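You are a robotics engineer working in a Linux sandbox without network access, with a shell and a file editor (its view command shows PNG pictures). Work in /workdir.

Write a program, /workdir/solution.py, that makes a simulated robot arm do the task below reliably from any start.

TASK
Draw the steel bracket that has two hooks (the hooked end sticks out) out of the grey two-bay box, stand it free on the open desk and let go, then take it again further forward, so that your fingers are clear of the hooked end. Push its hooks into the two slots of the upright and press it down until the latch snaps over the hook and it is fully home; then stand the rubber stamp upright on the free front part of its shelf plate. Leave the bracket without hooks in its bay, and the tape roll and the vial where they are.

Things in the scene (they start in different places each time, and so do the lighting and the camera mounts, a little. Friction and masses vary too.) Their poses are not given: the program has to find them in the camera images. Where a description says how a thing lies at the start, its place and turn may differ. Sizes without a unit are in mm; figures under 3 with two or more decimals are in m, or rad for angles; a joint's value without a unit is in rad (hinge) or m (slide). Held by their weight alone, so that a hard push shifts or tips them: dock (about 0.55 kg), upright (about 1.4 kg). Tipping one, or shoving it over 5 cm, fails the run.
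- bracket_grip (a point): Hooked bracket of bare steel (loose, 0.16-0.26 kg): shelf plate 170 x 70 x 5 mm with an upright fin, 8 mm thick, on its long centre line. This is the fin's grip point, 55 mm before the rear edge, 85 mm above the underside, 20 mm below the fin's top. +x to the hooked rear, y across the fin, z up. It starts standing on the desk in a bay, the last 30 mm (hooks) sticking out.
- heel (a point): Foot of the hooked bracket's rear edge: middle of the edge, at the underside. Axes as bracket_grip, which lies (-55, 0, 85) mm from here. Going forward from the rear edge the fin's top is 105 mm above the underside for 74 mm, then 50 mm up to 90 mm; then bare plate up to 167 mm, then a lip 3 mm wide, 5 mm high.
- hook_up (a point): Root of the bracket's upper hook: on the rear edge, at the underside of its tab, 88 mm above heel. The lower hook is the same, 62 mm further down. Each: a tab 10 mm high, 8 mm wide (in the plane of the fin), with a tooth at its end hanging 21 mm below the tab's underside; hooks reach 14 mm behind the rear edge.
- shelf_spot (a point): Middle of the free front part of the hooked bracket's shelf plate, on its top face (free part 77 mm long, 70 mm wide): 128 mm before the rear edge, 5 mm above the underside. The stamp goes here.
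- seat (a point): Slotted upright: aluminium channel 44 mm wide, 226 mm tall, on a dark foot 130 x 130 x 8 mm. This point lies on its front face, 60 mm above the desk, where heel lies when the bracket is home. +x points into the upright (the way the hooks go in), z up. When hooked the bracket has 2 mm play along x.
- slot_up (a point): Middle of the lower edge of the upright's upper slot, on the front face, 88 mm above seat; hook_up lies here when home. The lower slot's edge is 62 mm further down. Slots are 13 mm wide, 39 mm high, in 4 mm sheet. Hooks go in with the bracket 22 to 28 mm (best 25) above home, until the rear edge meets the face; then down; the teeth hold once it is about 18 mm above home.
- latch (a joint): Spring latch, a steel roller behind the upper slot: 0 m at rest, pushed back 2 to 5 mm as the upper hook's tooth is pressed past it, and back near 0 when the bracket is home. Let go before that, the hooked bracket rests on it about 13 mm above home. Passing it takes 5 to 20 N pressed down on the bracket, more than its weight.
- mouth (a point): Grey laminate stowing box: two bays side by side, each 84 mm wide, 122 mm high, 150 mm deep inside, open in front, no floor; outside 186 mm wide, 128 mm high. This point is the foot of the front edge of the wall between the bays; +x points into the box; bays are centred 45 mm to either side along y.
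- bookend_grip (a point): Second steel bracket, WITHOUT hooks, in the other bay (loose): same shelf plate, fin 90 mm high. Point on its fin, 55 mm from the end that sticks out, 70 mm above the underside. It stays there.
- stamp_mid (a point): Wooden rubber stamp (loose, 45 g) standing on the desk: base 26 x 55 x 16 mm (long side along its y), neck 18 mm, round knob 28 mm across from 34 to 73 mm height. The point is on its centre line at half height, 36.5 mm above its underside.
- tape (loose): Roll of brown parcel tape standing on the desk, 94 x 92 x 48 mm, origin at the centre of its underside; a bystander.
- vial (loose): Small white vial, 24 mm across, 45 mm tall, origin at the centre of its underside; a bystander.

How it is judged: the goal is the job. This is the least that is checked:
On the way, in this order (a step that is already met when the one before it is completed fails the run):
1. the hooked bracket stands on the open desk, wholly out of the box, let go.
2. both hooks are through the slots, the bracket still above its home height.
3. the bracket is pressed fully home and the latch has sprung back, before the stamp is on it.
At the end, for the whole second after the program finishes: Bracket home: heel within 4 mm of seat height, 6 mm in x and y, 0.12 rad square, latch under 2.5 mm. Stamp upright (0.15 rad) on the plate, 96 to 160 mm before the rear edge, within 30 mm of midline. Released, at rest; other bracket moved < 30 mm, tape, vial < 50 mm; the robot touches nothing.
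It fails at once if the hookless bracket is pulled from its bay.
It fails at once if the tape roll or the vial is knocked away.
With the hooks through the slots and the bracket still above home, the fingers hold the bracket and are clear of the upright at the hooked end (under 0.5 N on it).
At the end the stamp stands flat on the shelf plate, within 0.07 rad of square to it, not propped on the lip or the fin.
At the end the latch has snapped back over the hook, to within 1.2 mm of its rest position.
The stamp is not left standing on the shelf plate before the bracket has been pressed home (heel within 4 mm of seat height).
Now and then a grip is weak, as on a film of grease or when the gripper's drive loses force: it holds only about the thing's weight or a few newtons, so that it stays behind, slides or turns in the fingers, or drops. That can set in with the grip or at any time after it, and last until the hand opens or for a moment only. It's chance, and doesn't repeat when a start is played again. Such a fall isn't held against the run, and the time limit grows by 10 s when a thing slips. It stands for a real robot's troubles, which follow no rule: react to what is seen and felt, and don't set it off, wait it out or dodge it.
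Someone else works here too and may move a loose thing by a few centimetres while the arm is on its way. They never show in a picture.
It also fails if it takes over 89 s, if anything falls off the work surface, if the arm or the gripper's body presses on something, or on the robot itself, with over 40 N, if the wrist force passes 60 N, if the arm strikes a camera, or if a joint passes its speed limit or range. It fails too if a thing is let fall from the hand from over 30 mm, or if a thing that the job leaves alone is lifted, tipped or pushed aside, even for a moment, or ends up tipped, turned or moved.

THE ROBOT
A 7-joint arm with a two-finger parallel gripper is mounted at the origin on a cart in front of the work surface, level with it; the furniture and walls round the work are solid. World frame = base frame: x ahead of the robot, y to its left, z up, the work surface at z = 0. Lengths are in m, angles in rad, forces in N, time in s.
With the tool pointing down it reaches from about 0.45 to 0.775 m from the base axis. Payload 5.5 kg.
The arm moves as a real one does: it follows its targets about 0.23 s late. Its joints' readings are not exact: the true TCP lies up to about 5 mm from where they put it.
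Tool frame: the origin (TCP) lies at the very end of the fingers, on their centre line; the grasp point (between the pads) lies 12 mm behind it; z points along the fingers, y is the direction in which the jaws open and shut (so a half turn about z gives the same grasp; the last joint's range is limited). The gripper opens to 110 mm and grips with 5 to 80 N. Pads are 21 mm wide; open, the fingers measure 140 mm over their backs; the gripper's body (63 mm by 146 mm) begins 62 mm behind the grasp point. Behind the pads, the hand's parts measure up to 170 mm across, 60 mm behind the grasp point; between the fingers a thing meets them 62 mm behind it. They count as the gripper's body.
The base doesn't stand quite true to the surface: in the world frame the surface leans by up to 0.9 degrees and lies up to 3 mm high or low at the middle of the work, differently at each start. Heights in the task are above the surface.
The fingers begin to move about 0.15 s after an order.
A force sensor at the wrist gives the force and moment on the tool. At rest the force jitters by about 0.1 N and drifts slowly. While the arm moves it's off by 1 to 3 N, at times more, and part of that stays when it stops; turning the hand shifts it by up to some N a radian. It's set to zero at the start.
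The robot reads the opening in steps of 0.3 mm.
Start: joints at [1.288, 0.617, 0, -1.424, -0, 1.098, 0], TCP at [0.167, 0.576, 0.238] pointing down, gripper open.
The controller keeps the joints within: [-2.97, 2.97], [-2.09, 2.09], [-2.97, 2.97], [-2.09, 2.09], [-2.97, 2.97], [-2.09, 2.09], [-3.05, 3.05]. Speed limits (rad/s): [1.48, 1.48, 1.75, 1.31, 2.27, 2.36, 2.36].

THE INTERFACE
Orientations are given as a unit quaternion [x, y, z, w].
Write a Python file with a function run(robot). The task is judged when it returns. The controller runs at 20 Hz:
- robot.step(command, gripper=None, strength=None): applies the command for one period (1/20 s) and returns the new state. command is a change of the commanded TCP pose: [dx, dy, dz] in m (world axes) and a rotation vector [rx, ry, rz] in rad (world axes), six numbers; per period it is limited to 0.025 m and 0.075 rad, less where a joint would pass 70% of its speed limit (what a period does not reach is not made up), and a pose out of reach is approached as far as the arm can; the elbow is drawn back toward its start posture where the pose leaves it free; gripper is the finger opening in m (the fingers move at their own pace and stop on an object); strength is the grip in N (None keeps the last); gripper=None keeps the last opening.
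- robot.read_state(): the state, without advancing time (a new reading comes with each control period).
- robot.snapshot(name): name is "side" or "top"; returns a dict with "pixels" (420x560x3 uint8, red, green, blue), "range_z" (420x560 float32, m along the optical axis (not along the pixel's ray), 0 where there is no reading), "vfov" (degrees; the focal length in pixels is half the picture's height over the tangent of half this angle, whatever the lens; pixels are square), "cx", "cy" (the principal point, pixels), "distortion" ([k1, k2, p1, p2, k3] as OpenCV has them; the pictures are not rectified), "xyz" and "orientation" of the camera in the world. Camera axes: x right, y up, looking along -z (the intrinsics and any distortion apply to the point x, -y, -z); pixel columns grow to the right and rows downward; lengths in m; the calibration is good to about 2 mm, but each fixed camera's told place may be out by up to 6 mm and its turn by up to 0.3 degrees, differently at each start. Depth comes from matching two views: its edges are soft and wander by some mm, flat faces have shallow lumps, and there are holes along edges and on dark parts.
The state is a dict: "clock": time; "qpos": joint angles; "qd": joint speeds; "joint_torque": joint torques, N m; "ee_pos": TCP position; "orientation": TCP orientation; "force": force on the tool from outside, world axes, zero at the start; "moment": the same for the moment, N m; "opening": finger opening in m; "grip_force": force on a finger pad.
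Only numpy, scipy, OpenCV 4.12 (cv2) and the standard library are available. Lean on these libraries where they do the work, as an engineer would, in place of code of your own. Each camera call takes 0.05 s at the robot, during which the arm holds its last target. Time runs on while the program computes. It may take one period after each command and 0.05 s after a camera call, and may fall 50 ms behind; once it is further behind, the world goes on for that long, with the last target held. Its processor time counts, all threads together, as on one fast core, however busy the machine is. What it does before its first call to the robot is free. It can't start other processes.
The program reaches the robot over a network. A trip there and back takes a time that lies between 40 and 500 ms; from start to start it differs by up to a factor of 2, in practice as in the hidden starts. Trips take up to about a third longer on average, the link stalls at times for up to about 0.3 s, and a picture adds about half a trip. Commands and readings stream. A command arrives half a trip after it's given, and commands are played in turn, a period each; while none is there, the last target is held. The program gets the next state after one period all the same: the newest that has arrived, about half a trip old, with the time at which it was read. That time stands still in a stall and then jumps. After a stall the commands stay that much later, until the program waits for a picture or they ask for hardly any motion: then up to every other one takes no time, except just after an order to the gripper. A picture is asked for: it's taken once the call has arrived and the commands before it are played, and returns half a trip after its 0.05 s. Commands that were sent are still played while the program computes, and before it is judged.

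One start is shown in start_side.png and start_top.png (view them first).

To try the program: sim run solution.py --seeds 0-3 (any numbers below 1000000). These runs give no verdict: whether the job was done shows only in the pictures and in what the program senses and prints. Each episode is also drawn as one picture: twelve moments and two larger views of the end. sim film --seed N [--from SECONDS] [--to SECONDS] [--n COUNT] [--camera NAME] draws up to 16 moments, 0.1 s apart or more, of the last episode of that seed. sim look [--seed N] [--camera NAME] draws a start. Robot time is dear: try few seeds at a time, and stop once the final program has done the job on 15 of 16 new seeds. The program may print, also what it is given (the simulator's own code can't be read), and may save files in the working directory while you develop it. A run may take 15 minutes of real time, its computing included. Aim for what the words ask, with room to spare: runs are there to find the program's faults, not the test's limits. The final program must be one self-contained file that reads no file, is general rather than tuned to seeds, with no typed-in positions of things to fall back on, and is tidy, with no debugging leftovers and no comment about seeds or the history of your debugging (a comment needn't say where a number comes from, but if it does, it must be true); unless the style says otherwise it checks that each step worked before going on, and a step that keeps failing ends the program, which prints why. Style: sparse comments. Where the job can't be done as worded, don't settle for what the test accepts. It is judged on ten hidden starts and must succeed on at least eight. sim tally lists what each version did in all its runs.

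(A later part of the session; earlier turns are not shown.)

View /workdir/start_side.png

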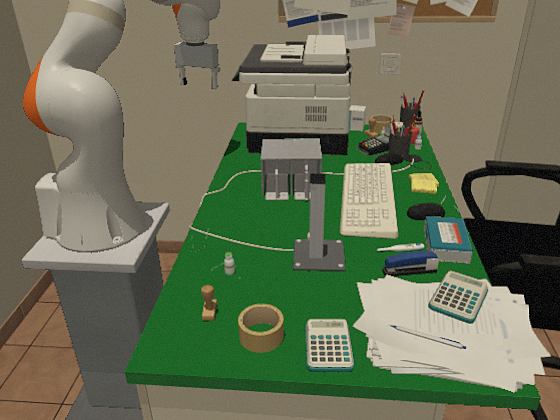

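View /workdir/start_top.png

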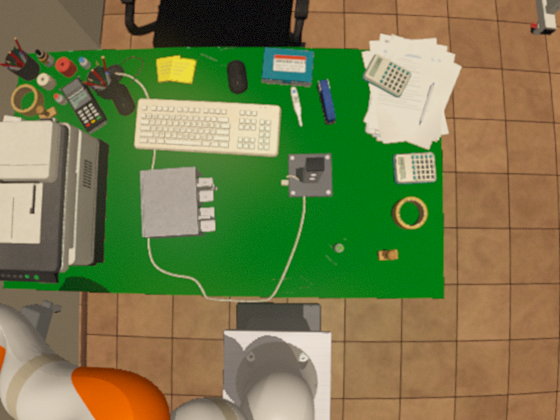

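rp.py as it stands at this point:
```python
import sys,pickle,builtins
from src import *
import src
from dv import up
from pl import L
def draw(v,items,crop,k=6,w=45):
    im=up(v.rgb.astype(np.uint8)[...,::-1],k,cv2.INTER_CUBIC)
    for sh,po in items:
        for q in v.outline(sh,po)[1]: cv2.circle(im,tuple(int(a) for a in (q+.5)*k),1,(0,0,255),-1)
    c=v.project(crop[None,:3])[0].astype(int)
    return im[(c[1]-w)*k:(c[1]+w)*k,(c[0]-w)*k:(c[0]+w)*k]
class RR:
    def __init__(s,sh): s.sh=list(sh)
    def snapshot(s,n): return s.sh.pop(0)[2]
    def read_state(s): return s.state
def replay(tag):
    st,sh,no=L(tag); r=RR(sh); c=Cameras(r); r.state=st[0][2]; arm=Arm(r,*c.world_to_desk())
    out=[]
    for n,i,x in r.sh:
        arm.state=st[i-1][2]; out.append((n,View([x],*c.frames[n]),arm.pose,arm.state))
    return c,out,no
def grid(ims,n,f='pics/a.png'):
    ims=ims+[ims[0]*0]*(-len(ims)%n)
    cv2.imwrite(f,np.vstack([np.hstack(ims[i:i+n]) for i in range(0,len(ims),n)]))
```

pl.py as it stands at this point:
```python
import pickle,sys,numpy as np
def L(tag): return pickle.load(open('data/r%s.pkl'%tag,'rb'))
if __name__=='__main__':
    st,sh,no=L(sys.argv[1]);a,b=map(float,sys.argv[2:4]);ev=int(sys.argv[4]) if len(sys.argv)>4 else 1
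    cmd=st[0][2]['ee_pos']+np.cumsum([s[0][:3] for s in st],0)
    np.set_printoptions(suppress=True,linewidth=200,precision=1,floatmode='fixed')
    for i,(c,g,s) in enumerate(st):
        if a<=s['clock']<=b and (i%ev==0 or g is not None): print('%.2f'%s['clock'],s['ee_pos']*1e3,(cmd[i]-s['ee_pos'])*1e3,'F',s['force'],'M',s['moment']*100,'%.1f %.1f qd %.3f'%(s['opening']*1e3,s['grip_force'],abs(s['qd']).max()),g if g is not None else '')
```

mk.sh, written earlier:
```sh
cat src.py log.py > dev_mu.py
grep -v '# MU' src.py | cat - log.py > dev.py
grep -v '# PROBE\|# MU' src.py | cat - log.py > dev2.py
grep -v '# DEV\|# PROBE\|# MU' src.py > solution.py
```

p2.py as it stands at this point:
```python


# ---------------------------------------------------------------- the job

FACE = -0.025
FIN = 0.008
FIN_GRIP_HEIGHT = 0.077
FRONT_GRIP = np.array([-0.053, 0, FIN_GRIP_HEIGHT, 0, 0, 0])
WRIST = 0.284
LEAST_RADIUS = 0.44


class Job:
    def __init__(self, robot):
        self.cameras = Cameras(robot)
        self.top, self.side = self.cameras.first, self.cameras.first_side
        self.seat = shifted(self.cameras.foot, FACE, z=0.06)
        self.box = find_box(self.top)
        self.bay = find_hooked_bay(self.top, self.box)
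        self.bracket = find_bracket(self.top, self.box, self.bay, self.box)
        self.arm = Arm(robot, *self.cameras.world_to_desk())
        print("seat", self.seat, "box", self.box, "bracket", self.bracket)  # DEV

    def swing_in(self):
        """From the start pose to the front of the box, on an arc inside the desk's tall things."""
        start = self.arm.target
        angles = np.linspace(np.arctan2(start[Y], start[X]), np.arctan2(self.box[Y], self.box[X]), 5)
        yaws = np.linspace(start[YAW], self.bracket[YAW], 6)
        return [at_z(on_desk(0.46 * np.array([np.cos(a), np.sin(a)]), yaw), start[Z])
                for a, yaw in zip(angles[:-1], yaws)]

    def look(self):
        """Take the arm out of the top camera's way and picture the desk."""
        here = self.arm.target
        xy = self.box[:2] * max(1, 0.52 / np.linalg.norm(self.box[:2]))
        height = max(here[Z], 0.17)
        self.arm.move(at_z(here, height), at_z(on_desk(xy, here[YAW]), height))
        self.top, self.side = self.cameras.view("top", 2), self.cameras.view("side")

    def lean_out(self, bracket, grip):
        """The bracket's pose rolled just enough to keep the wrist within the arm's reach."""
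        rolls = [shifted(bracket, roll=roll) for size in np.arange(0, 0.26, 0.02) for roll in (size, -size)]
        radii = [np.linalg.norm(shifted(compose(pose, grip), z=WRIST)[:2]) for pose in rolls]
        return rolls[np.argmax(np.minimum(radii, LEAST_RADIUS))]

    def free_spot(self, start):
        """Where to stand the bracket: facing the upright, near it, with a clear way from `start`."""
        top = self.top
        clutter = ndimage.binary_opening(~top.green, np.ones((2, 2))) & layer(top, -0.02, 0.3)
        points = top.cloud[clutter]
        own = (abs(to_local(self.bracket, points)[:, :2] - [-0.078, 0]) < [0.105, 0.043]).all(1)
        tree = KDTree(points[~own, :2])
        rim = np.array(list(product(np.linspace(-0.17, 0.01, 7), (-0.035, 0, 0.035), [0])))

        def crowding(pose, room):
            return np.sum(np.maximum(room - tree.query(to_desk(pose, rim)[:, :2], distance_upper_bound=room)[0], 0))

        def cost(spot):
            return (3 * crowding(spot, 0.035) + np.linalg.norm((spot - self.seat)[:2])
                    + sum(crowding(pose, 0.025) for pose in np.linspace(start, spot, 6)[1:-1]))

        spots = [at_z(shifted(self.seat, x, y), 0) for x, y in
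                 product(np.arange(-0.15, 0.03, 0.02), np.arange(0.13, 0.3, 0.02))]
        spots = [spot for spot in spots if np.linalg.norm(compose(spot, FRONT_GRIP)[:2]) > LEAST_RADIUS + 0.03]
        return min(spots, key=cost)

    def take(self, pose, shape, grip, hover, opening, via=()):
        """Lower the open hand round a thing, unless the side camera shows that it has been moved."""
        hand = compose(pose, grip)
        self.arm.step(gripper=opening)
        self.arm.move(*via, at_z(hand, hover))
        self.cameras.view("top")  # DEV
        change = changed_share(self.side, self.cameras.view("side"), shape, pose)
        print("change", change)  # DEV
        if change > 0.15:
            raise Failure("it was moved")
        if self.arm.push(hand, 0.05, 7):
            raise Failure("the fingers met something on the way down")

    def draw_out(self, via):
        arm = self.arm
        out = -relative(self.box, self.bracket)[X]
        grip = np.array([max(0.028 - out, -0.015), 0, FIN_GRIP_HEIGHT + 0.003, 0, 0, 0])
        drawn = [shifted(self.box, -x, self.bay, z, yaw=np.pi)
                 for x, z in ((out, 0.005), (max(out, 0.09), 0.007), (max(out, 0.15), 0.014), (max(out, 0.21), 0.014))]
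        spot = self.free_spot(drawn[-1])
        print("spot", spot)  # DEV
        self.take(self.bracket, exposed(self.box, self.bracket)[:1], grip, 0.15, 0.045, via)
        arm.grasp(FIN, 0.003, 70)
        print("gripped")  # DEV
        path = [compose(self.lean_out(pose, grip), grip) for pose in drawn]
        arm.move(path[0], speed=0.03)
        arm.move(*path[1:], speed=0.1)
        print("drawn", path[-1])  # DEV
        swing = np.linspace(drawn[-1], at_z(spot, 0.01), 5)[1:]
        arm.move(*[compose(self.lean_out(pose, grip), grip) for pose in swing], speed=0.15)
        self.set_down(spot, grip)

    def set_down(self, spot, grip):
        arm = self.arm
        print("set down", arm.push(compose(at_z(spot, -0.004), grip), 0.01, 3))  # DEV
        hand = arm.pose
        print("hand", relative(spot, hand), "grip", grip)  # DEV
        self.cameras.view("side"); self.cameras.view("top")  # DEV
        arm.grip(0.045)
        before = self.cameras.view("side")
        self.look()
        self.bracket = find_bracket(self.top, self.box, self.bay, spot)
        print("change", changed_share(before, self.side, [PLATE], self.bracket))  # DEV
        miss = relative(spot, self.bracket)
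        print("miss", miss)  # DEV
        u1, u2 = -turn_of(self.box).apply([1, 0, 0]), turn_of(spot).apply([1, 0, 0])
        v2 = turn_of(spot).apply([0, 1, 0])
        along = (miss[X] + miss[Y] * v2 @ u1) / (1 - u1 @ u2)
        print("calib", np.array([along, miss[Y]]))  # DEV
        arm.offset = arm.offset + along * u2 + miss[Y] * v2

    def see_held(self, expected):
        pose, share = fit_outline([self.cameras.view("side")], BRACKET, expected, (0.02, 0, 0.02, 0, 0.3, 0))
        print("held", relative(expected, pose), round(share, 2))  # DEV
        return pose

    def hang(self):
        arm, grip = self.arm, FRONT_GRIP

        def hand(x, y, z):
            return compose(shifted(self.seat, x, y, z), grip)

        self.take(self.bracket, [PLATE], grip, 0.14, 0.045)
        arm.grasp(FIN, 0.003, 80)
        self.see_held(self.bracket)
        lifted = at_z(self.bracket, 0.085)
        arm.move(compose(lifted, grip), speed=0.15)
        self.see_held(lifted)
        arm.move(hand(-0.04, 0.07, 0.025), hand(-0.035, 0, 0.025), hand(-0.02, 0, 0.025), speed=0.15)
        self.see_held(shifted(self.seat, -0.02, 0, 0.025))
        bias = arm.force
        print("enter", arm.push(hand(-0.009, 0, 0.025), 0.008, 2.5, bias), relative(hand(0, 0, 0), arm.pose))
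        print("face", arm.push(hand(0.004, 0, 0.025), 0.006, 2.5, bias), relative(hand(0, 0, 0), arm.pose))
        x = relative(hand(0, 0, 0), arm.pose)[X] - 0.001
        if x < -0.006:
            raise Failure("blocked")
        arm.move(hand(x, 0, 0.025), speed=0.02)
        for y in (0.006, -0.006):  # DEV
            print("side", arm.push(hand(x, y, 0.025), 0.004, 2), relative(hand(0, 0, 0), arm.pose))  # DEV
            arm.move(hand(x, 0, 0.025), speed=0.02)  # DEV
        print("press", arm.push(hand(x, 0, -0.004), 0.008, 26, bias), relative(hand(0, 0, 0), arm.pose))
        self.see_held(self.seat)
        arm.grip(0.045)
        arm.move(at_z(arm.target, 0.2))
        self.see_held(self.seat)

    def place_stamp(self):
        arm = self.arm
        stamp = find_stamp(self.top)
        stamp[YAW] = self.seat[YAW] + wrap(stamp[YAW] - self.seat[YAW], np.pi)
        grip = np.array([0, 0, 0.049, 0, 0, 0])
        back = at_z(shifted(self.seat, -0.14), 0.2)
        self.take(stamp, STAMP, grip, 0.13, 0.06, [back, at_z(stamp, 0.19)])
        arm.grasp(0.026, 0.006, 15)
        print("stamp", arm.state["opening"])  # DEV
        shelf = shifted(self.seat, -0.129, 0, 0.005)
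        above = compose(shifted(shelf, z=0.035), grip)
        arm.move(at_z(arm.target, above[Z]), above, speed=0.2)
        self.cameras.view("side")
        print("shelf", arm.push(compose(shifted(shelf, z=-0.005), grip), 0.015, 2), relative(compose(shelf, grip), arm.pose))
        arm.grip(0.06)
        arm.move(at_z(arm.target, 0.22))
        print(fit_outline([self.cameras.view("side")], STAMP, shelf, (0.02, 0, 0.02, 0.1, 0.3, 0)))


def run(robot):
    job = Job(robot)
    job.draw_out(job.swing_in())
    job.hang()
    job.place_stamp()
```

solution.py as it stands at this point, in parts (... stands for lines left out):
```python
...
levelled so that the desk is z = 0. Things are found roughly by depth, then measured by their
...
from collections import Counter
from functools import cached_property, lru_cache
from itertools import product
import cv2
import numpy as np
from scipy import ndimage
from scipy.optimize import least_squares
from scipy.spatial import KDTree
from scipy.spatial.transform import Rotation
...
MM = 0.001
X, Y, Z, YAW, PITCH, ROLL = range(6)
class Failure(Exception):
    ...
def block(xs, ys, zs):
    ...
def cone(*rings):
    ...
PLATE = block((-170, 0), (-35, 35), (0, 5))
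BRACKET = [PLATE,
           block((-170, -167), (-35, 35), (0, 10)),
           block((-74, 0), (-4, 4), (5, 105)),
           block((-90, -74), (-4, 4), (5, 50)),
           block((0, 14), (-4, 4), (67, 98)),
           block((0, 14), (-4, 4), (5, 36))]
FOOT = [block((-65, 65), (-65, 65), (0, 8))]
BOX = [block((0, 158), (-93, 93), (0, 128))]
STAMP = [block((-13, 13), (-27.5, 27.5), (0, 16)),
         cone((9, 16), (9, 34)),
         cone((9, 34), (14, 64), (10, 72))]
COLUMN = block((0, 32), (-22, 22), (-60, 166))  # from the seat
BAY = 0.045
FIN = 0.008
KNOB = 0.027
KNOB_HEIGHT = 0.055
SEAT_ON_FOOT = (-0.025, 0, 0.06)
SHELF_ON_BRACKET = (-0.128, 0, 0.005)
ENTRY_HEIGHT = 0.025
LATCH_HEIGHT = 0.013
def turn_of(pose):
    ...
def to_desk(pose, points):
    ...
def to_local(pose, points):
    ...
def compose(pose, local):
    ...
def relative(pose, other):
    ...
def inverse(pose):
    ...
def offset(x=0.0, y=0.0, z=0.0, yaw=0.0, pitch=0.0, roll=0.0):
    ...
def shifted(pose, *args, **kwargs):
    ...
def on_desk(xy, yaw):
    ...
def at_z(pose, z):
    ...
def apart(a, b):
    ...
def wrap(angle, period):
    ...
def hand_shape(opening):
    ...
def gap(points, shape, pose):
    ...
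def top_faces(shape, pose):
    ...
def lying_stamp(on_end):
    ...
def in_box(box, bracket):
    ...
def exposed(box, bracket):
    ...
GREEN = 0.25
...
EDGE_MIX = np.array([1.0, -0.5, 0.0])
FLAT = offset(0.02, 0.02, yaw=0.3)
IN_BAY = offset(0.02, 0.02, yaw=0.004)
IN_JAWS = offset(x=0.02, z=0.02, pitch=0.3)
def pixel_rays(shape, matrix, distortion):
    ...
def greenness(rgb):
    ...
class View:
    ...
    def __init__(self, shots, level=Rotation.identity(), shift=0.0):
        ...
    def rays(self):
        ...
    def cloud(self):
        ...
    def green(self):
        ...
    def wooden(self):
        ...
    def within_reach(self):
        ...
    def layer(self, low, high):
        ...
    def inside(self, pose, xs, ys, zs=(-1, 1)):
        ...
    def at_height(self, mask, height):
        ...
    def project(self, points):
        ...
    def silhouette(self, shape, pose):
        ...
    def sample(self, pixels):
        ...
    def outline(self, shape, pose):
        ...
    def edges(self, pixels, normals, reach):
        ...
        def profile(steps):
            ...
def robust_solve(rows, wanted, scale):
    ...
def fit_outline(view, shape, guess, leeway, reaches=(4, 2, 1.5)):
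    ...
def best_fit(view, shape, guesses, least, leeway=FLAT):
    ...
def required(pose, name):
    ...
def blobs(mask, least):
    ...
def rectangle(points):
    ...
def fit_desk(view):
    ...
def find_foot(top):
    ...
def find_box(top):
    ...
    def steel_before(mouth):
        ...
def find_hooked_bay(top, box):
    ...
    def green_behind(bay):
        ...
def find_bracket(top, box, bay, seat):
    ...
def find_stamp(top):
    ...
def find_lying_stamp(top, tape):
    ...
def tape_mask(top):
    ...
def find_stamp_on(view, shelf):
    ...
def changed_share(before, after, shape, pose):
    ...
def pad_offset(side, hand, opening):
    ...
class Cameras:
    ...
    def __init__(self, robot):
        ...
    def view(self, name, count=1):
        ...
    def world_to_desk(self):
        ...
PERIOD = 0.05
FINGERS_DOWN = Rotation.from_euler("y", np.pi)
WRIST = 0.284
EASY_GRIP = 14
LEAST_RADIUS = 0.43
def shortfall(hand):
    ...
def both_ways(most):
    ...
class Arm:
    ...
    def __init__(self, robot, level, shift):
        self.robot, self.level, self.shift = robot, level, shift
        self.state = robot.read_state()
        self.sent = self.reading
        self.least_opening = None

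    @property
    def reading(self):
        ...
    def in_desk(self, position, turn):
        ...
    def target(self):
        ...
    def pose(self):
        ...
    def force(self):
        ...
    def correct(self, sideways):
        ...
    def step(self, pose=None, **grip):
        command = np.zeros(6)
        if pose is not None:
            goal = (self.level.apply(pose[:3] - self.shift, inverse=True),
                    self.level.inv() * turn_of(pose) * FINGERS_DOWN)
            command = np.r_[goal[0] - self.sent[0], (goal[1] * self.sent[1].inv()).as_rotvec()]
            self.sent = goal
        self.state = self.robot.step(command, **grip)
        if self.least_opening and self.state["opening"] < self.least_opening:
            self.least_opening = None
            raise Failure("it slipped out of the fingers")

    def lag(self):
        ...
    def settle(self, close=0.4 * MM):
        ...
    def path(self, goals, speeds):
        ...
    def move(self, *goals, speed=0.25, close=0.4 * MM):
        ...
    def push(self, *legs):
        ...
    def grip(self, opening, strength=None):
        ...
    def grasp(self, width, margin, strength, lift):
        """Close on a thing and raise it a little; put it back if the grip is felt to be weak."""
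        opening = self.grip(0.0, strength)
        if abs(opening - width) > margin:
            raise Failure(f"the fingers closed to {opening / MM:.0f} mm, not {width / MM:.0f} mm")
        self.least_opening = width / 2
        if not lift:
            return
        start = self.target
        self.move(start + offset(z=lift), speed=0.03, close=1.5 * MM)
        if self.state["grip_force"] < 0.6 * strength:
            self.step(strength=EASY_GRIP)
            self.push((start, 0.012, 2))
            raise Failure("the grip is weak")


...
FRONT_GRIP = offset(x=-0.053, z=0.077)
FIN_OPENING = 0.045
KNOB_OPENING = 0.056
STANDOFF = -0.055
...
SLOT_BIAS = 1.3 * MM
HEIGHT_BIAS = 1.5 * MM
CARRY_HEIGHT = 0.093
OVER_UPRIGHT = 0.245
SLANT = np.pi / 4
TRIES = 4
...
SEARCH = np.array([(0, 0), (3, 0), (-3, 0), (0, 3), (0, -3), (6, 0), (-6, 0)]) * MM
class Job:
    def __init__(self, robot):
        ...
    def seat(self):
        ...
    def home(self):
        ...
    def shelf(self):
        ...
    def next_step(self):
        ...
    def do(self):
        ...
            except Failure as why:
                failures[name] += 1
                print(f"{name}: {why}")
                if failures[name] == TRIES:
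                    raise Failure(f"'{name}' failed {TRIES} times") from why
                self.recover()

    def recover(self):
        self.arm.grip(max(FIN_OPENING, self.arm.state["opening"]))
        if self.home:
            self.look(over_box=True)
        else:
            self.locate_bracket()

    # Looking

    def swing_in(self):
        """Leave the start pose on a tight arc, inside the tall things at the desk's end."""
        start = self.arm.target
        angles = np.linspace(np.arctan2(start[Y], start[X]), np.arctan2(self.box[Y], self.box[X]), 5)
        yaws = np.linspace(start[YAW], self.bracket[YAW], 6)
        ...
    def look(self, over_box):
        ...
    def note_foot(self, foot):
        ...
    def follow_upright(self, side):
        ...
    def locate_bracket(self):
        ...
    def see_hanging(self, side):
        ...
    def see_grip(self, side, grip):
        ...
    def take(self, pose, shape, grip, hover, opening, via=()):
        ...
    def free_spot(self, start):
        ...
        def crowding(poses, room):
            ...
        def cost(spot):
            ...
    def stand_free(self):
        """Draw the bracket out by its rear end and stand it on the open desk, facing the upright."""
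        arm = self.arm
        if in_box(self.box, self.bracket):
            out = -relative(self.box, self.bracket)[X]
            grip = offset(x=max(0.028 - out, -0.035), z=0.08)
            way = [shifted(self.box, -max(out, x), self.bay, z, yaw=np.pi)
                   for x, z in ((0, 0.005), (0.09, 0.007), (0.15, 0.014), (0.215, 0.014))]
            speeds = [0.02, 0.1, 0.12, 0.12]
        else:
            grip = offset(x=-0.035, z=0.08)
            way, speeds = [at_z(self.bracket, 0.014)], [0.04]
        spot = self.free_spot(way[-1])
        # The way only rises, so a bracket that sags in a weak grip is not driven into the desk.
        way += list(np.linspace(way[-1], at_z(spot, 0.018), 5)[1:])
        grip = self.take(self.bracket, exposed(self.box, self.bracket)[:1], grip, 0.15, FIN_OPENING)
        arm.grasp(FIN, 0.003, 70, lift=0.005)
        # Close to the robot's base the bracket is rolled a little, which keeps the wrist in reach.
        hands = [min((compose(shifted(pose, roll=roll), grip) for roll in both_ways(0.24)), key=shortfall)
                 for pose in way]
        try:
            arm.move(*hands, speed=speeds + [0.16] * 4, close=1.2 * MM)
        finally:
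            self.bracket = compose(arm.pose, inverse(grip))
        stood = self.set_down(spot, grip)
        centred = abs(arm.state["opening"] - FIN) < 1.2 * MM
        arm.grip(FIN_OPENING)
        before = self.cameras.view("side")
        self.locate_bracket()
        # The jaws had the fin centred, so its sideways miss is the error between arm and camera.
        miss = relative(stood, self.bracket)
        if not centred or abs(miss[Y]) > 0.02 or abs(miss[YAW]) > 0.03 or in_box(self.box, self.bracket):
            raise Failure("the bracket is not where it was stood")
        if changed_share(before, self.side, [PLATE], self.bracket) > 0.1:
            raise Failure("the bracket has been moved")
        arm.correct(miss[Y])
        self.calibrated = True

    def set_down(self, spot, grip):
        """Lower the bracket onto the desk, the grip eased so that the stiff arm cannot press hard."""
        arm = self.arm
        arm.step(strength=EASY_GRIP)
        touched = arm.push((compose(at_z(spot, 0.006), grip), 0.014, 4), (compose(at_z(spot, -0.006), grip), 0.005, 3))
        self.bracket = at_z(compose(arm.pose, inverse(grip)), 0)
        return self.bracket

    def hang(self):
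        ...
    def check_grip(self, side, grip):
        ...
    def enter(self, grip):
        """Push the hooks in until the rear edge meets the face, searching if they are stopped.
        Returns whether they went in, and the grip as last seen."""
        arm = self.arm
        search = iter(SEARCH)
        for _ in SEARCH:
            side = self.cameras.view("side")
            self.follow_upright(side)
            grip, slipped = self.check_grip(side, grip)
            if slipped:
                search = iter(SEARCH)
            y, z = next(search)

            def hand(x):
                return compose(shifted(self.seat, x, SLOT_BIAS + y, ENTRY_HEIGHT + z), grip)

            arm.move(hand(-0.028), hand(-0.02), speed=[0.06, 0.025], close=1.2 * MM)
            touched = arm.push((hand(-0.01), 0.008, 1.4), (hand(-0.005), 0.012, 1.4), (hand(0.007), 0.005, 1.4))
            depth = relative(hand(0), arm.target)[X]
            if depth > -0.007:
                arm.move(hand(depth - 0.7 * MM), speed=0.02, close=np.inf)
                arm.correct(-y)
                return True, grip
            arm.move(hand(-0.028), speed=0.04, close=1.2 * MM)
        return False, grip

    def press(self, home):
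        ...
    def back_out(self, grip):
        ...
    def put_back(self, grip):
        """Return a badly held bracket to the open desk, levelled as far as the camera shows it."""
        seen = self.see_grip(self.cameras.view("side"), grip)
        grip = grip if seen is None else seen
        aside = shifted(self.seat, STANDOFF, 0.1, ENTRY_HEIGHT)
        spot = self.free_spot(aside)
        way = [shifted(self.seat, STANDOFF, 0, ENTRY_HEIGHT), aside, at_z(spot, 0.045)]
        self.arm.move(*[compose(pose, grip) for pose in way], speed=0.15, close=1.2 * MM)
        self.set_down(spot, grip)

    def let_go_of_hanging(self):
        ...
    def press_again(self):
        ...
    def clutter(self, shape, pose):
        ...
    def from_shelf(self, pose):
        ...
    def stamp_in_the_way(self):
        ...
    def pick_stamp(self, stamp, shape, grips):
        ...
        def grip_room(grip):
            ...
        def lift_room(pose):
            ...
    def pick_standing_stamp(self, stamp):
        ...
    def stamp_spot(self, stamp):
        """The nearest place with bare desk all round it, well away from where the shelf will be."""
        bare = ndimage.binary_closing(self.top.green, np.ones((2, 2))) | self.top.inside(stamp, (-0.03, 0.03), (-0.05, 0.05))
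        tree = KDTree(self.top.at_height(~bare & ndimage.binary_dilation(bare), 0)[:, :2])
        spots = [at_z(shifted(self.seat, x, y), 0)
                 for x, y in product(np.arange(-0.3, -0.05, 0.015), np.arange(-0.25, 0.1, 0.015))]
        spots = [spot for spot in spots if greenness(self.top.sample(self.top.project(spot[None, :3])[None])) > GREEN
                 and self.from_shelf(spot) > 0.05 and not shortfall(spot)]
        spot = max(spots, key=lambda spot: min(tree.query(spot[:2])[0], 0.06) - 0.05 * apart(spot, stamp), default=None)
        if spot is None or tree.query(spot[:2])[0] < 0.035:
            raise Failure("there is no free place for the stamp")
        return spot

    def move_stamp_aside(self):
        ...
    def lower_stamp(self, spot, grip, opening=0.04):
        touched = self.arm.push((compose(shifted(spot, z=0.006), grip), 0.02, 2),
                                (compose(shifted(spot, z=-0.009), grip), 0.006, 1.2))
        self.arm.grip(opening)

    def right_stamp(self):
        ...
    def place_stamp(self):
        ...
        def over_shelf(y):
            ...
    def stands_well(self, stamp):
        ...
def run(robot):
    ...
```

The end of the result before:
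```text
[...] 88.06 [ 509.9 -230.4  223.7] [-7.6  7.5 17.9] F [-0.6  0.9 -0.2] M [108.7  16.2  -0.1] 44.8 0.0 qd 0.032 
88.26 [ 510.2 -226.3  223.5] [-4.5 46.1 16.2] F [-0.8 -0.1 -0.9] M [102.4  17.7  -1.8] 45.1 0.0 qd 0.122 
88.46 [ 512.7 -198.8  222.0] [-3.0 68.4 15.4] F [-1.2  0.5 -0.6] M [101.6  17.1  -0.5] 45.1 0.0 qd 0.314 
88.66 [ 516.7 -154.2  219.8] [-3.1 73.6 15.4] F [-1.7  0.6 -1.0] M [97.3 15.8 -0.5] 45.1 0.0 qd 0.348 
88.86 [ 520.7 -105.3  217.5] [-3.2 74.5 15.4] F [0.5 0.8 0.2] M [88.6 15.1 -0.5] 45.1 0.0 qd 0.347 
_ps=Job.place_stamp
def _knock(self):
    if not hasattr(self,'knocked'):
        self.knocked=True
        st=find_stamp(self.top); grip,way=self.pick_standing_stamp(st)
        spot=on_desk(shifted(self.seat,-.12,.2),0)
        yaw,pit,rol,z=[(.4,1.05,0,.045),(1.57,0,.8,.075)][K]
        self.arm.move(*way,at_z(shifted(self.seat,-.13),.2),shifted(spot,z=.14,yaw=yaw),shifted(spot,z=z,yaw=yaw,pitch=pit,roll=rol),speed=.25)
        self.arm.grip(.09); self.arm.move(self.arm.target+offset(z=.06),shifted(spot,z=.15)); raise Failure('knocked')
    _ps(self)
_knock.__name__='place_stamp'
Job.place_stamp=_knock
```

```bash
cd /workdir && cat > t21.py <<'E'
from rp import *
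import src,glob,os,builtins
src.print=lambda *a:None
for f in sorted(glob.glob('data/r*.pkl'),key=os.path.getmtime)[-9:]:
    tag=f[6:-4]
    c,out,no=replay(tag)
    sides=[v for n,v,p,s in out if n=='side']
    f0=fit_outline(c.first_side,FOOT,c.foot,FLAT)[0]
    print(tag,'lying' if any(a[0]=='lying' for k,a in no) else '', no[-1][1])
    prev=f0
    for v in sides:
        gs=[prev]+[shifted(prev, *xy) for xy in product(np.linspace(-0.04, 0.04, 5), (-0.03, 0, 0.03))]
        p=best_fit(v,FOOT,gs,.3)
        if p is None: print(' none',end=''); continue
        print('',np.round(relative(prev,p)[[0,1,3]]*1000).astype(int).tolist(),end=''); prev=p
    print()
E
python3 t21.py
```

```text
38602  ['done: the bracket is home and the stamp stands on it']
 [0, 0, -3] [0, 0, 3] [0, 0, -1] [0, 0, 0] [0, 0, 1] [0, 0, 0] [0, 0, 0] [0, 0, -1] [1, 0, -2] [0, 0, -3] [0, 0, 3] [0, 0, -1]
35451  ['stopped: cannot see the hooked bracket standing or hanging anywhere']
 [0, 0, 1] [0, 0, -1] [0, 0, 1] [0, 0, -1] [0, 0, 1] [0, 0, -1] [0, 0, 0] [0, 0, 0] [0, 0, -1]
35683  ['done: the bracket is home and the stamp stands on it']
 [0, 0, 2] [0, 0, 1] [0, 0, 0] [0, 0, 0] [0, 0, 0] [0, 0, -2] [1, 0, 3] [0, 0, 1] [0, 0, -1] [0, 0, 2] [0, 0, -1]
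40029  ['done: the bracket is home and the stamp stands on it']
 [0, 0, 1] [-15, -28, 1] [0, 0, 0] [0, 0, -2] [0, 0, 1] [0, 0, 1] [1, 0, -4] [0, 0, 2] [0, 0, -2] [0, 0, -2] [0, 0, 2] [0, 0, -1]
35411  ['escape', [0.0, 0.0, 8.0, 0.0, 0.0, 0.0]]
 [0, 0, 0] [0, 0, 0] [0, 0, 0] [0, 0, 0] [0, 0, 1] [0, 0, 0] [1, 0, -1] [0, 0, 6]
36386  ['done: the bracket is home and the stamp stands on it']
 [0, 0, 0] [0, 0, 0] [0, 0, 2] [0, 0, -2] [0, 0, 1] [0, 0, 0] [1, 0, 1] [0, 0, -1] [0, 0, 0] [0, 0, 1] [0, 0, 0] [0, 0, 0] [0, 0, 0]
36491 lying ['place stamp: the stamp is off its spot']
 [0, 0, -1] [19, -3, 1] [0, 0, 0] [0, 0, 0] [0, 0, 1] [0, 0, 0] [2, 0, -5] [0, 0, -4] [0, 0, -1] [0, 0, 0] [1, -3, 160] [-1, 0, 98]
35691  ['done: the bracket is home and the stamp stands on it']
 [0, 0, 0] [0, 0, 0] [0, 0, 0] [0, 0, 0] [0, 0, 1] [0, 0, 0] [1, 0, 2] [0, 0, -2] [0, 0, 0] [0, 0, 0] [0, 0, 0] [0, 0, -1]
34072 lying ['done: the bracket is home and the stamp stands on it']
 [0, 0, 1] [27, 22, -2] [0, 0, 1] [0, 0, -1] [0, 0, 1] [0, -1, 6] [1, 0, 2] [0, 1, -7] [0, 0, 1] [0, 0, -1] [0, 0, -1] [0, 0, 0]
```

```bash
cd /workdir && python3 - <<'E'
s=open('src.py').read()
def rep(a,b):
    global s
    assert s.count(a)==1,(s.count(a),a); s=s.replace(a,b)
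rep('''        touched = arm.push((compose(at_z(spot, 0.006), grip), 0.014, 4), (compose(at_z(spot, -0.006), grip), 0.005, 3))
''','''        arm.push((compose(at_z(spot, 0.006), grip), 0.014, 4), (compose(at_z(spot, -0.006), grip), 0.005, 3))
''')
rep('print("set down", touched, ','print("set down", ')
rep('touched = arm.push((hand(-0.01)','arm.push((hand(-0.01)')
rep('y, z, touched, depth','y, z, depth')
rep('''        touched = self.arm.push((compose(shifted(spot, z=0.006), grip), 0.02, 2),
                                (compose''','''        self.arm.push((compose(shifted(spot, z=0.006), grip), 0.02, 2),
                      (compose''')
rep('"lowered", touched, ','"lowered", ')
rep('''            self.push((start, 0.012, 2))
            raise''','''            self.push((start, 0.012, 2))
            self.least_opening = None
            raise''')
rep('''        self.set_down(spot, grip)

    def let_go''','''        self.set_down(spot, grip)
        self.arm.grip(FIN_OPENING)

    def let_go''')
rep('''    def recover(self):
        self.arm.grip(max(FIN_OPENING, self.arm.state["opening"]))
''','''    def recover(self):
        """Let go, after lowering whatever is still held until it rests, and look again."""
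        arm = self.arm
        if arm.least_opening:
            arm.least_opening = None
            arm.step(strength=EASY_GRIP)
            arm.push((at_z(arm.target, 0.005), 0.014, 3))
        arm.grip(max(FIN_OPENING, arm.state["opening"]))
''')
rep('''        self.least_opening = None

    @property
    def reading''','''        self.least_opening = None  # set while a thing is held

    @property
    def reading''')
rep('''        bare = ndimage.binary_closing(self.top.green, np.ones((2, 2))) | self.top.inside(stamp, (-0.03, 0.03), (-0.05, 0.05))
        tree = KDTree(self.top.at_height(~bare & ndimage.binary_dilation(bare), 0)[:, :2])
''','''        top = self.top
        bare = ndimage.binary_closing(top.green, np.ones((2, 2))) | top.inside(stamp, (-0.03, 0.03), (-0.05, 0.05))
        tree = KDTree(top.at_height(~bare & ndimage.binary_dilation(bare), 0)[:, :2])
''')
rep('greenness(self.top.sample(self.top.project(spot','greenness(top.sample(top.project(spot')
open('src.py','w').write(s)
E
cat > force.py <<'E'
_once=set()
def _first(k):
    r=k not in _once; _once.add(k); return r
_press=Job.press
def _p(self,home):
    if _first('press'):
        print('FORCED short press'); self.arm.push((shifted(home,z=.015),.012,8)); return False
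    return _press(self,home)
Job.press=_p
_mv=Arm.move
def _m(self,*g,**k):
    _mv(self,*g,**k)
    if k.get('speed')==0.03 and _first('weak'):
        print('FORCED weak'); self.state=dict(self.state,grip_force=2.0)
Arm.move=_m
E
cat > force2.py <<'E'
_en=Job.enter; _n=[0]; _S=SEARCH
def _e(self,grip):
    global SEARCH
    _n[0]+=1
    SEARCH=np.array([(7,0)])*MM if _n[0]==1 else _S
    return _en(self,grip)
Job.enter=_e
E
sh mk.sh; cat dev2.py force.py > dev_f.py; cat dev2.py force2.py > dev_g.py; awk 'length>120' solution.py; python3 -m pyflakes solution.py 2>&1 | head
sim run dev_f.py --seeds 40 | grep -v ' fit \|follow\|foot\|change\|steel'; sim run dev_g.py --seeds 41 | grep -v ' fit \|follow\|foot\|change\|steel'
```

```text
seed 40: ran (67.73 s, 0.58 s of it while the program computed)
  peaks (forces smoothed over 0.04 s; joint_speed as a share of its limit): {'wrist_N': 29.57, 'joint_speed': 0.47}
  printed:
      0.9 seat [613.8, -147.2, 60.0, -174.7, 0.0, 0.0] box [481.1, 305.5, 0.0, 1506.9, 0.0, 0.0] bracket [434.2, 280.4, 0.0, -1638.3, 0.0, 0.0]
      3.4 == stand free
      3.4 spot [533.3, 29.5, 0.0, -174.7, 0.0, 0.0]
      5.2    pads 9.5 60.1
      8.8 FORCED weak
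     10.0 stand free: the grip is weak
     13.1 box [-0.2, 8.9, 0.0, -29.4, 0.0, 0.0]
     13.1 == stand free
     13.1 spot [533.3, 29.5, 0.0, -174.7, 0.0, 0.0]
     16.3    pads -2.0 32.4
     26.7 set down [0.3, 0.1, -0.2, 0.1, -0.6, 0.2]
     29.4 miss [-6.7, -0.5, 0.0, 17.0, 0.6, -0.2] 0.0
     29.4 == hang
     37.5 slip [-0.2, 0.0, 2.4, 0.0, 5.7, 0.0]
     42.3 enter 0.0 0.0 -0.5739826520169936
     42.4 FORCED short press
     43.7 hanging [-1.7, -0.0, 14.7, -0.0, 8.1, 0.0]
     45.1 hanging [-0.9, 0.0, 14.3, 0.0, -13.0, -0.0]
     45.1 the bracket rests on the latch
     45.1 == press again
     52.0 press True [0.0, 0.0, 1.2, 0.0, 0.0, 0.0]
     53.4 hanging [-1.1, -0.0, 0.1, -0.0, -9.0, 0.0]
     53.4 == place stamp
     53.4 stamp [400.5, -215.7, 0.0, -472.9, 0.0, 0.0] grip [0.0, 0.0, 50.0, 0.0, 0.0, 0.0] 0.031752709416425974
     59.1 escape [0.0, 0.0, 8.0, 0.0, 0.0, 0.0]
     64.6 lowered [-0.0, 0.0, -2.3, 0.0, 0.0, 0.0]
     66.2 placed [-1.6, -3.1, 0.0, -0.0, 0.0, -0.0]
     66.2 done: the bracket is home and the stamp stands on it
    log 37494
seed 40 drawn, picture: /workdir/pics/film_57_40.png
1 run
seed 41: ran (68.23 s, 0.72 s of it while the program computed)
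  peaks (forces smoothed over 0.04 s; joint_speed as a share of its limit): {'wrist_N': 25.15, 'joint_speed': 0.44}; upsets: ['upright was moved 15 mm at 10.1 s']
  printed:
      0.7 seat [653.9, -159.3, 60.0, 131.0, 0.0, 0.0] box [499.2, 288.2, 0.0, 1609.2, 0.0, 0.0] bracket [545.0, 261.3, 0.0, -1530.5, 0.0, 0.0]
      3.2 == stand free
      3.2 spot [572.9, 72.1, 0.0, 131.0, 0.0, 0.0]
      5.0    pads 4.0 43.6
     15.1 set down [0.3, 0.1, -0.1, 0.0, -0.6, 0.0]
     17.5 miss [-3.9, 3.2, 0.0, 16.0, 0.6, -0.0] 0.0
     17.5 == hang
     25.6 slip [1.5, 0.0, 1.9, 0.0, 1.1, -0.0]
     28.3 enter 0.007 0.0 -15.310383052533124
     34.4 hang: it slipped out of the fingers
     36.1 == hang
     44.1 slip [2.2, -0.0, -3.0, 0.0, -2.4, -0.0]
     48.5 enter 0.0 0.0 -1.6970447972704767
     52.6 press True [-0.0, 0.0, 1.4, 0.0, 0.0, 0.0]
     54.0 hanging [-0.1, -0.0, 0.3, -0.0, -12.3, 0.0]
     54.0 == place stamp
     54.0 stamp [492.7, -368.6, 0.0, -360.7, 0.0, 0.0] grip [0.0, 0.0, 50.0, 0.0, 0.0, 0.0] 0.05486871899524708
     59.7 escape [0.0, 0.0, 8.0, 0.0, 0.0, 0.0]
     65.2 lowered [-0.0, 0.0, -2.2, -0.0, 0.0, 0.0]
     66.8 placed [-6.3, -3.3, -0.0, 0.0, 0.0, 0.0]
     66.8 done: the bracket is home and the stamp stands on it
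    log 36292
seed 41 drawn, picture: /workdir/pics/film_58_41.png
1 run
```

```bash
cd /workdir && python3 pl.py 36292 28 35 3; cat > t22.py <<'E'
from rp import *
c,out,no=replay('37494')
tops=[v for n,v,p,s in out if n=='top']
ims=[]
for v in [c.first_top]+tops:
    b=find_box(v); print(None if b is None else np.round(relative(c.box,b)*1000,1))
    ims.append(draw(v,[(BOX,c.box)],shifted(c.box,.06,z=.1),k=3,w=80))
grid(ims[:3],3)
E
python3 t22.py
```

View /workdir/pics/a.png

```text
28.08 [ 583.5 -177.9  165.4] [-0.7 -0.1  0.2] F [-2.6 -0.6 -2.1] M [-2.5 55.0  0.6] 7.6 79.9 qd 0.026 
28.24 [ 584.1 -177.9  165.4] [-1.4 -0.1  0.2] F [-0.3 -0.5 -2.5] M [0.3 9.9 0.0] 7.6 79.9 qd 0.020 
28.39 [ 583.3 -178.0  165.4] [-1.0 -0.2  0.1] F [ 0.1 -0.4 -2.6] M [2.4 2.9 1.0] 7.6 79.9 qd 0.015 
28.54 [ 582.7 -178.0  165.4] [-5.9 -0.8  0.1] F [ 0.2 -0.2 -2.8] M [ 2.7 -0.8 -0.1] 7.6 79.9 qd 0.022 
28.68 [ 580.4 -178.3  165.4] [-9.2 -1.3  0.2] F [ 0.3 -0.1 -2.3] M [ 3.0 -0.4 -0.0] 7.6 79.9 qd 0.082 
28.84 [ 575.6 -179.0  165.4] [-5.4 -0.8  0.1] F [ 0.2 -0.3 -1.8] M [2.3 2.0 0.0] 7.6 79.9 qd 0.105 
28.98 [ 572.2 -179.5  165.5] [-2.0 -0.2  0.1] F [-0.1 -0.3 -2.1] M [ 2.8  4.0 -0.4] 7.6 79.9 qd 0.054 
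29.27 [ 570.3 -179.7  165.5] [-0.5 -0.1  0.1] F [ 0.0 -0.1 -2.5] M [2.7 2.0 0.2] 7.6 79.9 qd 0.004 
29.43 [ 570.1 -179.8  165.4] [-1.4 -0.2  0.1] F [-0.1 -0.2 -2.5] M [ 2.4  0.8 -0.5] 7.6 79.9 qd 0.009 
29.58 [ 569.4 -179.9  165.4] [-1.9 -0.3  0.1] F [ 0.5 -0.2 -2.8] M [2.3 0.1 0.1] 7.6 79.9 qd 0.018 
29.73 [ 568.3 -180.0  165.4] [-2.1 -0.3  0.1] F [ 0.2 -0.5 -2.6] M [ 2.4 -0.3  0.3] 7.6 79.9 qd 0.024 
29.88 [ 567.2 -180.2  165.5] [-2.1 -0.3  0.1] F [ 0.3 -0.4 -2.5] M [2.7 0.5 0.5] 7.6 79.9 qd 0.026 
30.02 [ 566.1 -180.3  165.5] [-3.3 -0.5  0.1] F [ 0.3 -0.4 -2.5] M [2.5 1.0 0.4] 7.6 79.9 qd 0.026 
30.18 [ 564.6 -180.5  165.5] [-6.3 -0.9  0.1] F [ 0.3 -0.1 -2.5] M [ 2.8 -1.4  0.3] 7.6 79.9 qd 0.045 
30.33 [ 561.4 -180.9  165.4] [-7.6 -1.1  0.1] F [ 0.5  0.3 -2.7] M [3.4 0.5 0.6] 7.6 79.9 qd 0.077 
30.48 [ 557.5 -181.5  165.5] [-8.1 -1.1  0.1] F [ 0.4  0.1 -2.1] M [2.6 1.1 0.6] 7.6 79.9 qd 0.089 
30.63 [ 553.1 -182.1  165.5] [-8.2 -1.1  0.1] F [ 0.1 -0.1 -1.8] M [2.8 0.2 0.9] 7.6 79.9 qd 0.092 
30.78 [ 548.7 -182.7  165.5] [-7.9 -1.1  0.1] F [ 0.2 -0.1 -2.2] M [3.5 1.6 0.1] 7.6 79.9 qd 0.092 
30.93 [ 544.6 -183.3  165.5] [-4.1 -0.6  0.1] F [-0.1 -0.6 -2.6] M [1.1 2.9 0.5] 7.6 79.9 qd 0.083 
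31.08 [ 541.7 -183.7  165.5] [-1.2 -0.2  0.1] F [-0.2 -0.5 -2.2] M [2.6 3.3 0.3] 7.6 79.9 qd 0.033 
31.23 [ 540.8 -183.8  165.5] [-0.3 -0.1  0.1] F [-0.2 -0.4 -2.3] M [ 1.2  1.9 -0.5] 7.6 79.9 qd 0.010 
31.53 [ 540.4 -183.8  165.5] [ 1.0 -1.5  0.3] F [-0.0 -0.5 -2.5] M [ 2.6  1.7 -1.0] 7.6 79.9 qd 0.002 
31.68 [ 540.7 -184.3  165.6] [0.9 6.8 0.5] F [-0.0 -0.4 -2.6] M [1.5 2.2 0.7] 7.6 79.9 qd 0.017 
31.83 [ 541.3 -182.5  165.8] [-2.5 26.4  0.1] F [ 0.4 -2.3 -2.6] M [-9.7  1.5 -0.9] 7.6 79.9 qd 0.073 
31.98 [ 540.5 -171.7  165.8] [-4.8 37.8 -0.3] F [-0.5 -1.0 -2.3] M [-5.1  1.7 -0.3] 7.6 79.9 qd 0.179 
32.13 [ 538.3 -151.8  165.7] [-5.6 40.2 -0.4] F [-0.3 -1.1 -1.7] M [-0.8  1.5 -0.3] 7.6 79.9 qd 0.237 
32.28 [ 535.5 -130.4  165.4] [-5.7 41.0 -1.8] F [ 0.5  0.0 -2.2] M [1.7 1.5 0.1] 7.6 79.9 qd 0.258 
32.43 [ 532.6 -108.4  164.7] [-5.2 40.8 -5.6] F [-0.2 -1.1 -2.5] M [ 2.0  3.7 -0.5] 7.6 79.9 qd 0.269 
32.58 [529.9 -86.4 162.1] [-4.9 40.6 -8.2] F [ 0.3 -0.7 -2.8] M [ 2.4  1.7 -0.2] 7.6 79.9 qd 0.275 
32.73 [527.4 -64.6 157.9] [-4.8 40.5 -9.2] F [-0.1 -0.4 -3.0] M [ 1.3  3.6 -0.2] 7.6 79.9 qd 0.279 
32.88 [525.2 -44.0 153.3] [-4.9 41.7 -9.7] F [-0.9 -0.8 -1.1] M [1.9 2.5 0.2] 7.6 79.9 qd 0.282 
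33.03 [522.6 -21.1 147.9] [-4.7 40.5 -9.5] F [ 0.2  0.2 -1.9] M [1.4 1.7 0.5] 7.6 79.9 qd 0.284 
33.18 [520.3   0.7 142.8] [-4.7 40.5 -9.5] F [-0.7  0.2 -2.2] M [ 1.4  3.0 -0.4] 7.6 79.9 qd 0.287 
33.33 [517.9  22.5 137.6] [-4.7 40.6 -9.6] F [ 0.7 -0.1 -3.0] M [1.9 1.6 0.0] 7.6 79.9 qd 0.286 
33.48 [515.6  44.2 132.5] [-4.3 36.8 -8.7] F [ 0.3 -0.6 -2.5] M [ 1.4  2.8 -0.6] 7.6 79.9 qd 0.285 
33.63 [513.3  64.8 127.6] [-2.5 20.9 -4.9] F [-0.5 -0.1 -2.4] M [8.3 2.8 0.1] 7.6 79.9 qd 0.236 
33.77 [511.7  77.9 124.5] [-0.9  7.8 -1.8] F [-0.3  1.0 -2.1] M [10.3  2.1  0.3] 7.6 79.9 qd 0.121 
33.93 [510.9  83.7 123.1] [-0.2  2.1 -0.4] F [ 0.1  0.1 -2.8] M [ 4.9  2.0 -0.2] 7.6 79.9 qd 0.040 
34.08 [510.7  85.2 122.7] [ 0.0  0.6 -0.1] F [ 0.1 -0.2 -2.6] M [3.2 2.0 0.3] 7.6 79.9 qd 0.014 
34.23 [510.7  85.6 122.6] [ 0.1  0.1 -1.4] F [-0.1 -0.2 -2.6] M [ 1.3  1.4 -0.7] 7.9 14.0 qd 0.007 
34.38 [510.7  85.7 122.2] [ 0.0  0.0 -3.0] F [-0.0 -0.4 -1.3] M [ 2.3  3.0 -0.5] 7.9 14.0 qd 0.014 
34.48 [510.7  85.7 121.3] [-0.0 -0.0 -2.8] F [-0.2 -0.4 -0.0] M [ 1.9  2.6 -0.4] 0.9 0.0 qd 0.022 0.045
34.52 [510.7  85.8 120.8] [-0.0 -0.0 -2.4] F [ 0.1 -0.4 -0.3] M [ 1.8  2.1 -0.5] 0.6 0.0 qd 0.023 
34.68 [510.7  85.7 119.3] [ 0.0 -0.0 -0.3] F [ 0.2 -0.5 -0.5] M [ 1.2  1.2 -1.3] 7.3 0.0 qd 0.012 
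34.83 [510.7  85.7 118.9] [ 0.0  0.5 14.4] F [-0.1 -0.7 -0.5] M [ 1.0  2.4 -0.1] 42.2 0.0 qd 0.006 
34.98 [510.6  85.9 123.7] [-1.0 11.8 35.2] F [ 0.4 -0.6 -1.4] M [0.8 1.5 0.7] 44.8 0.0 qd 0.159 
   fit 1 3 0.99
   steel 328
   steel 38
   fit 1 1 0.69
   steel 328
   steel 38
   fit 1 1 0.69
[0. 0. 0. 0. 0. 0.]
   steel 325
   steel 41
   fit 1 1 0.68
[ -0.2   8.9   0.  -29.4   0.    0. ]
   steel 342
   steel 26
   fit 1 1 0.68
[ -0.2   8.8   0.  -29.3   0.    0. ]
   fit 1 0 0
None
   fit 1 0 0
None
```

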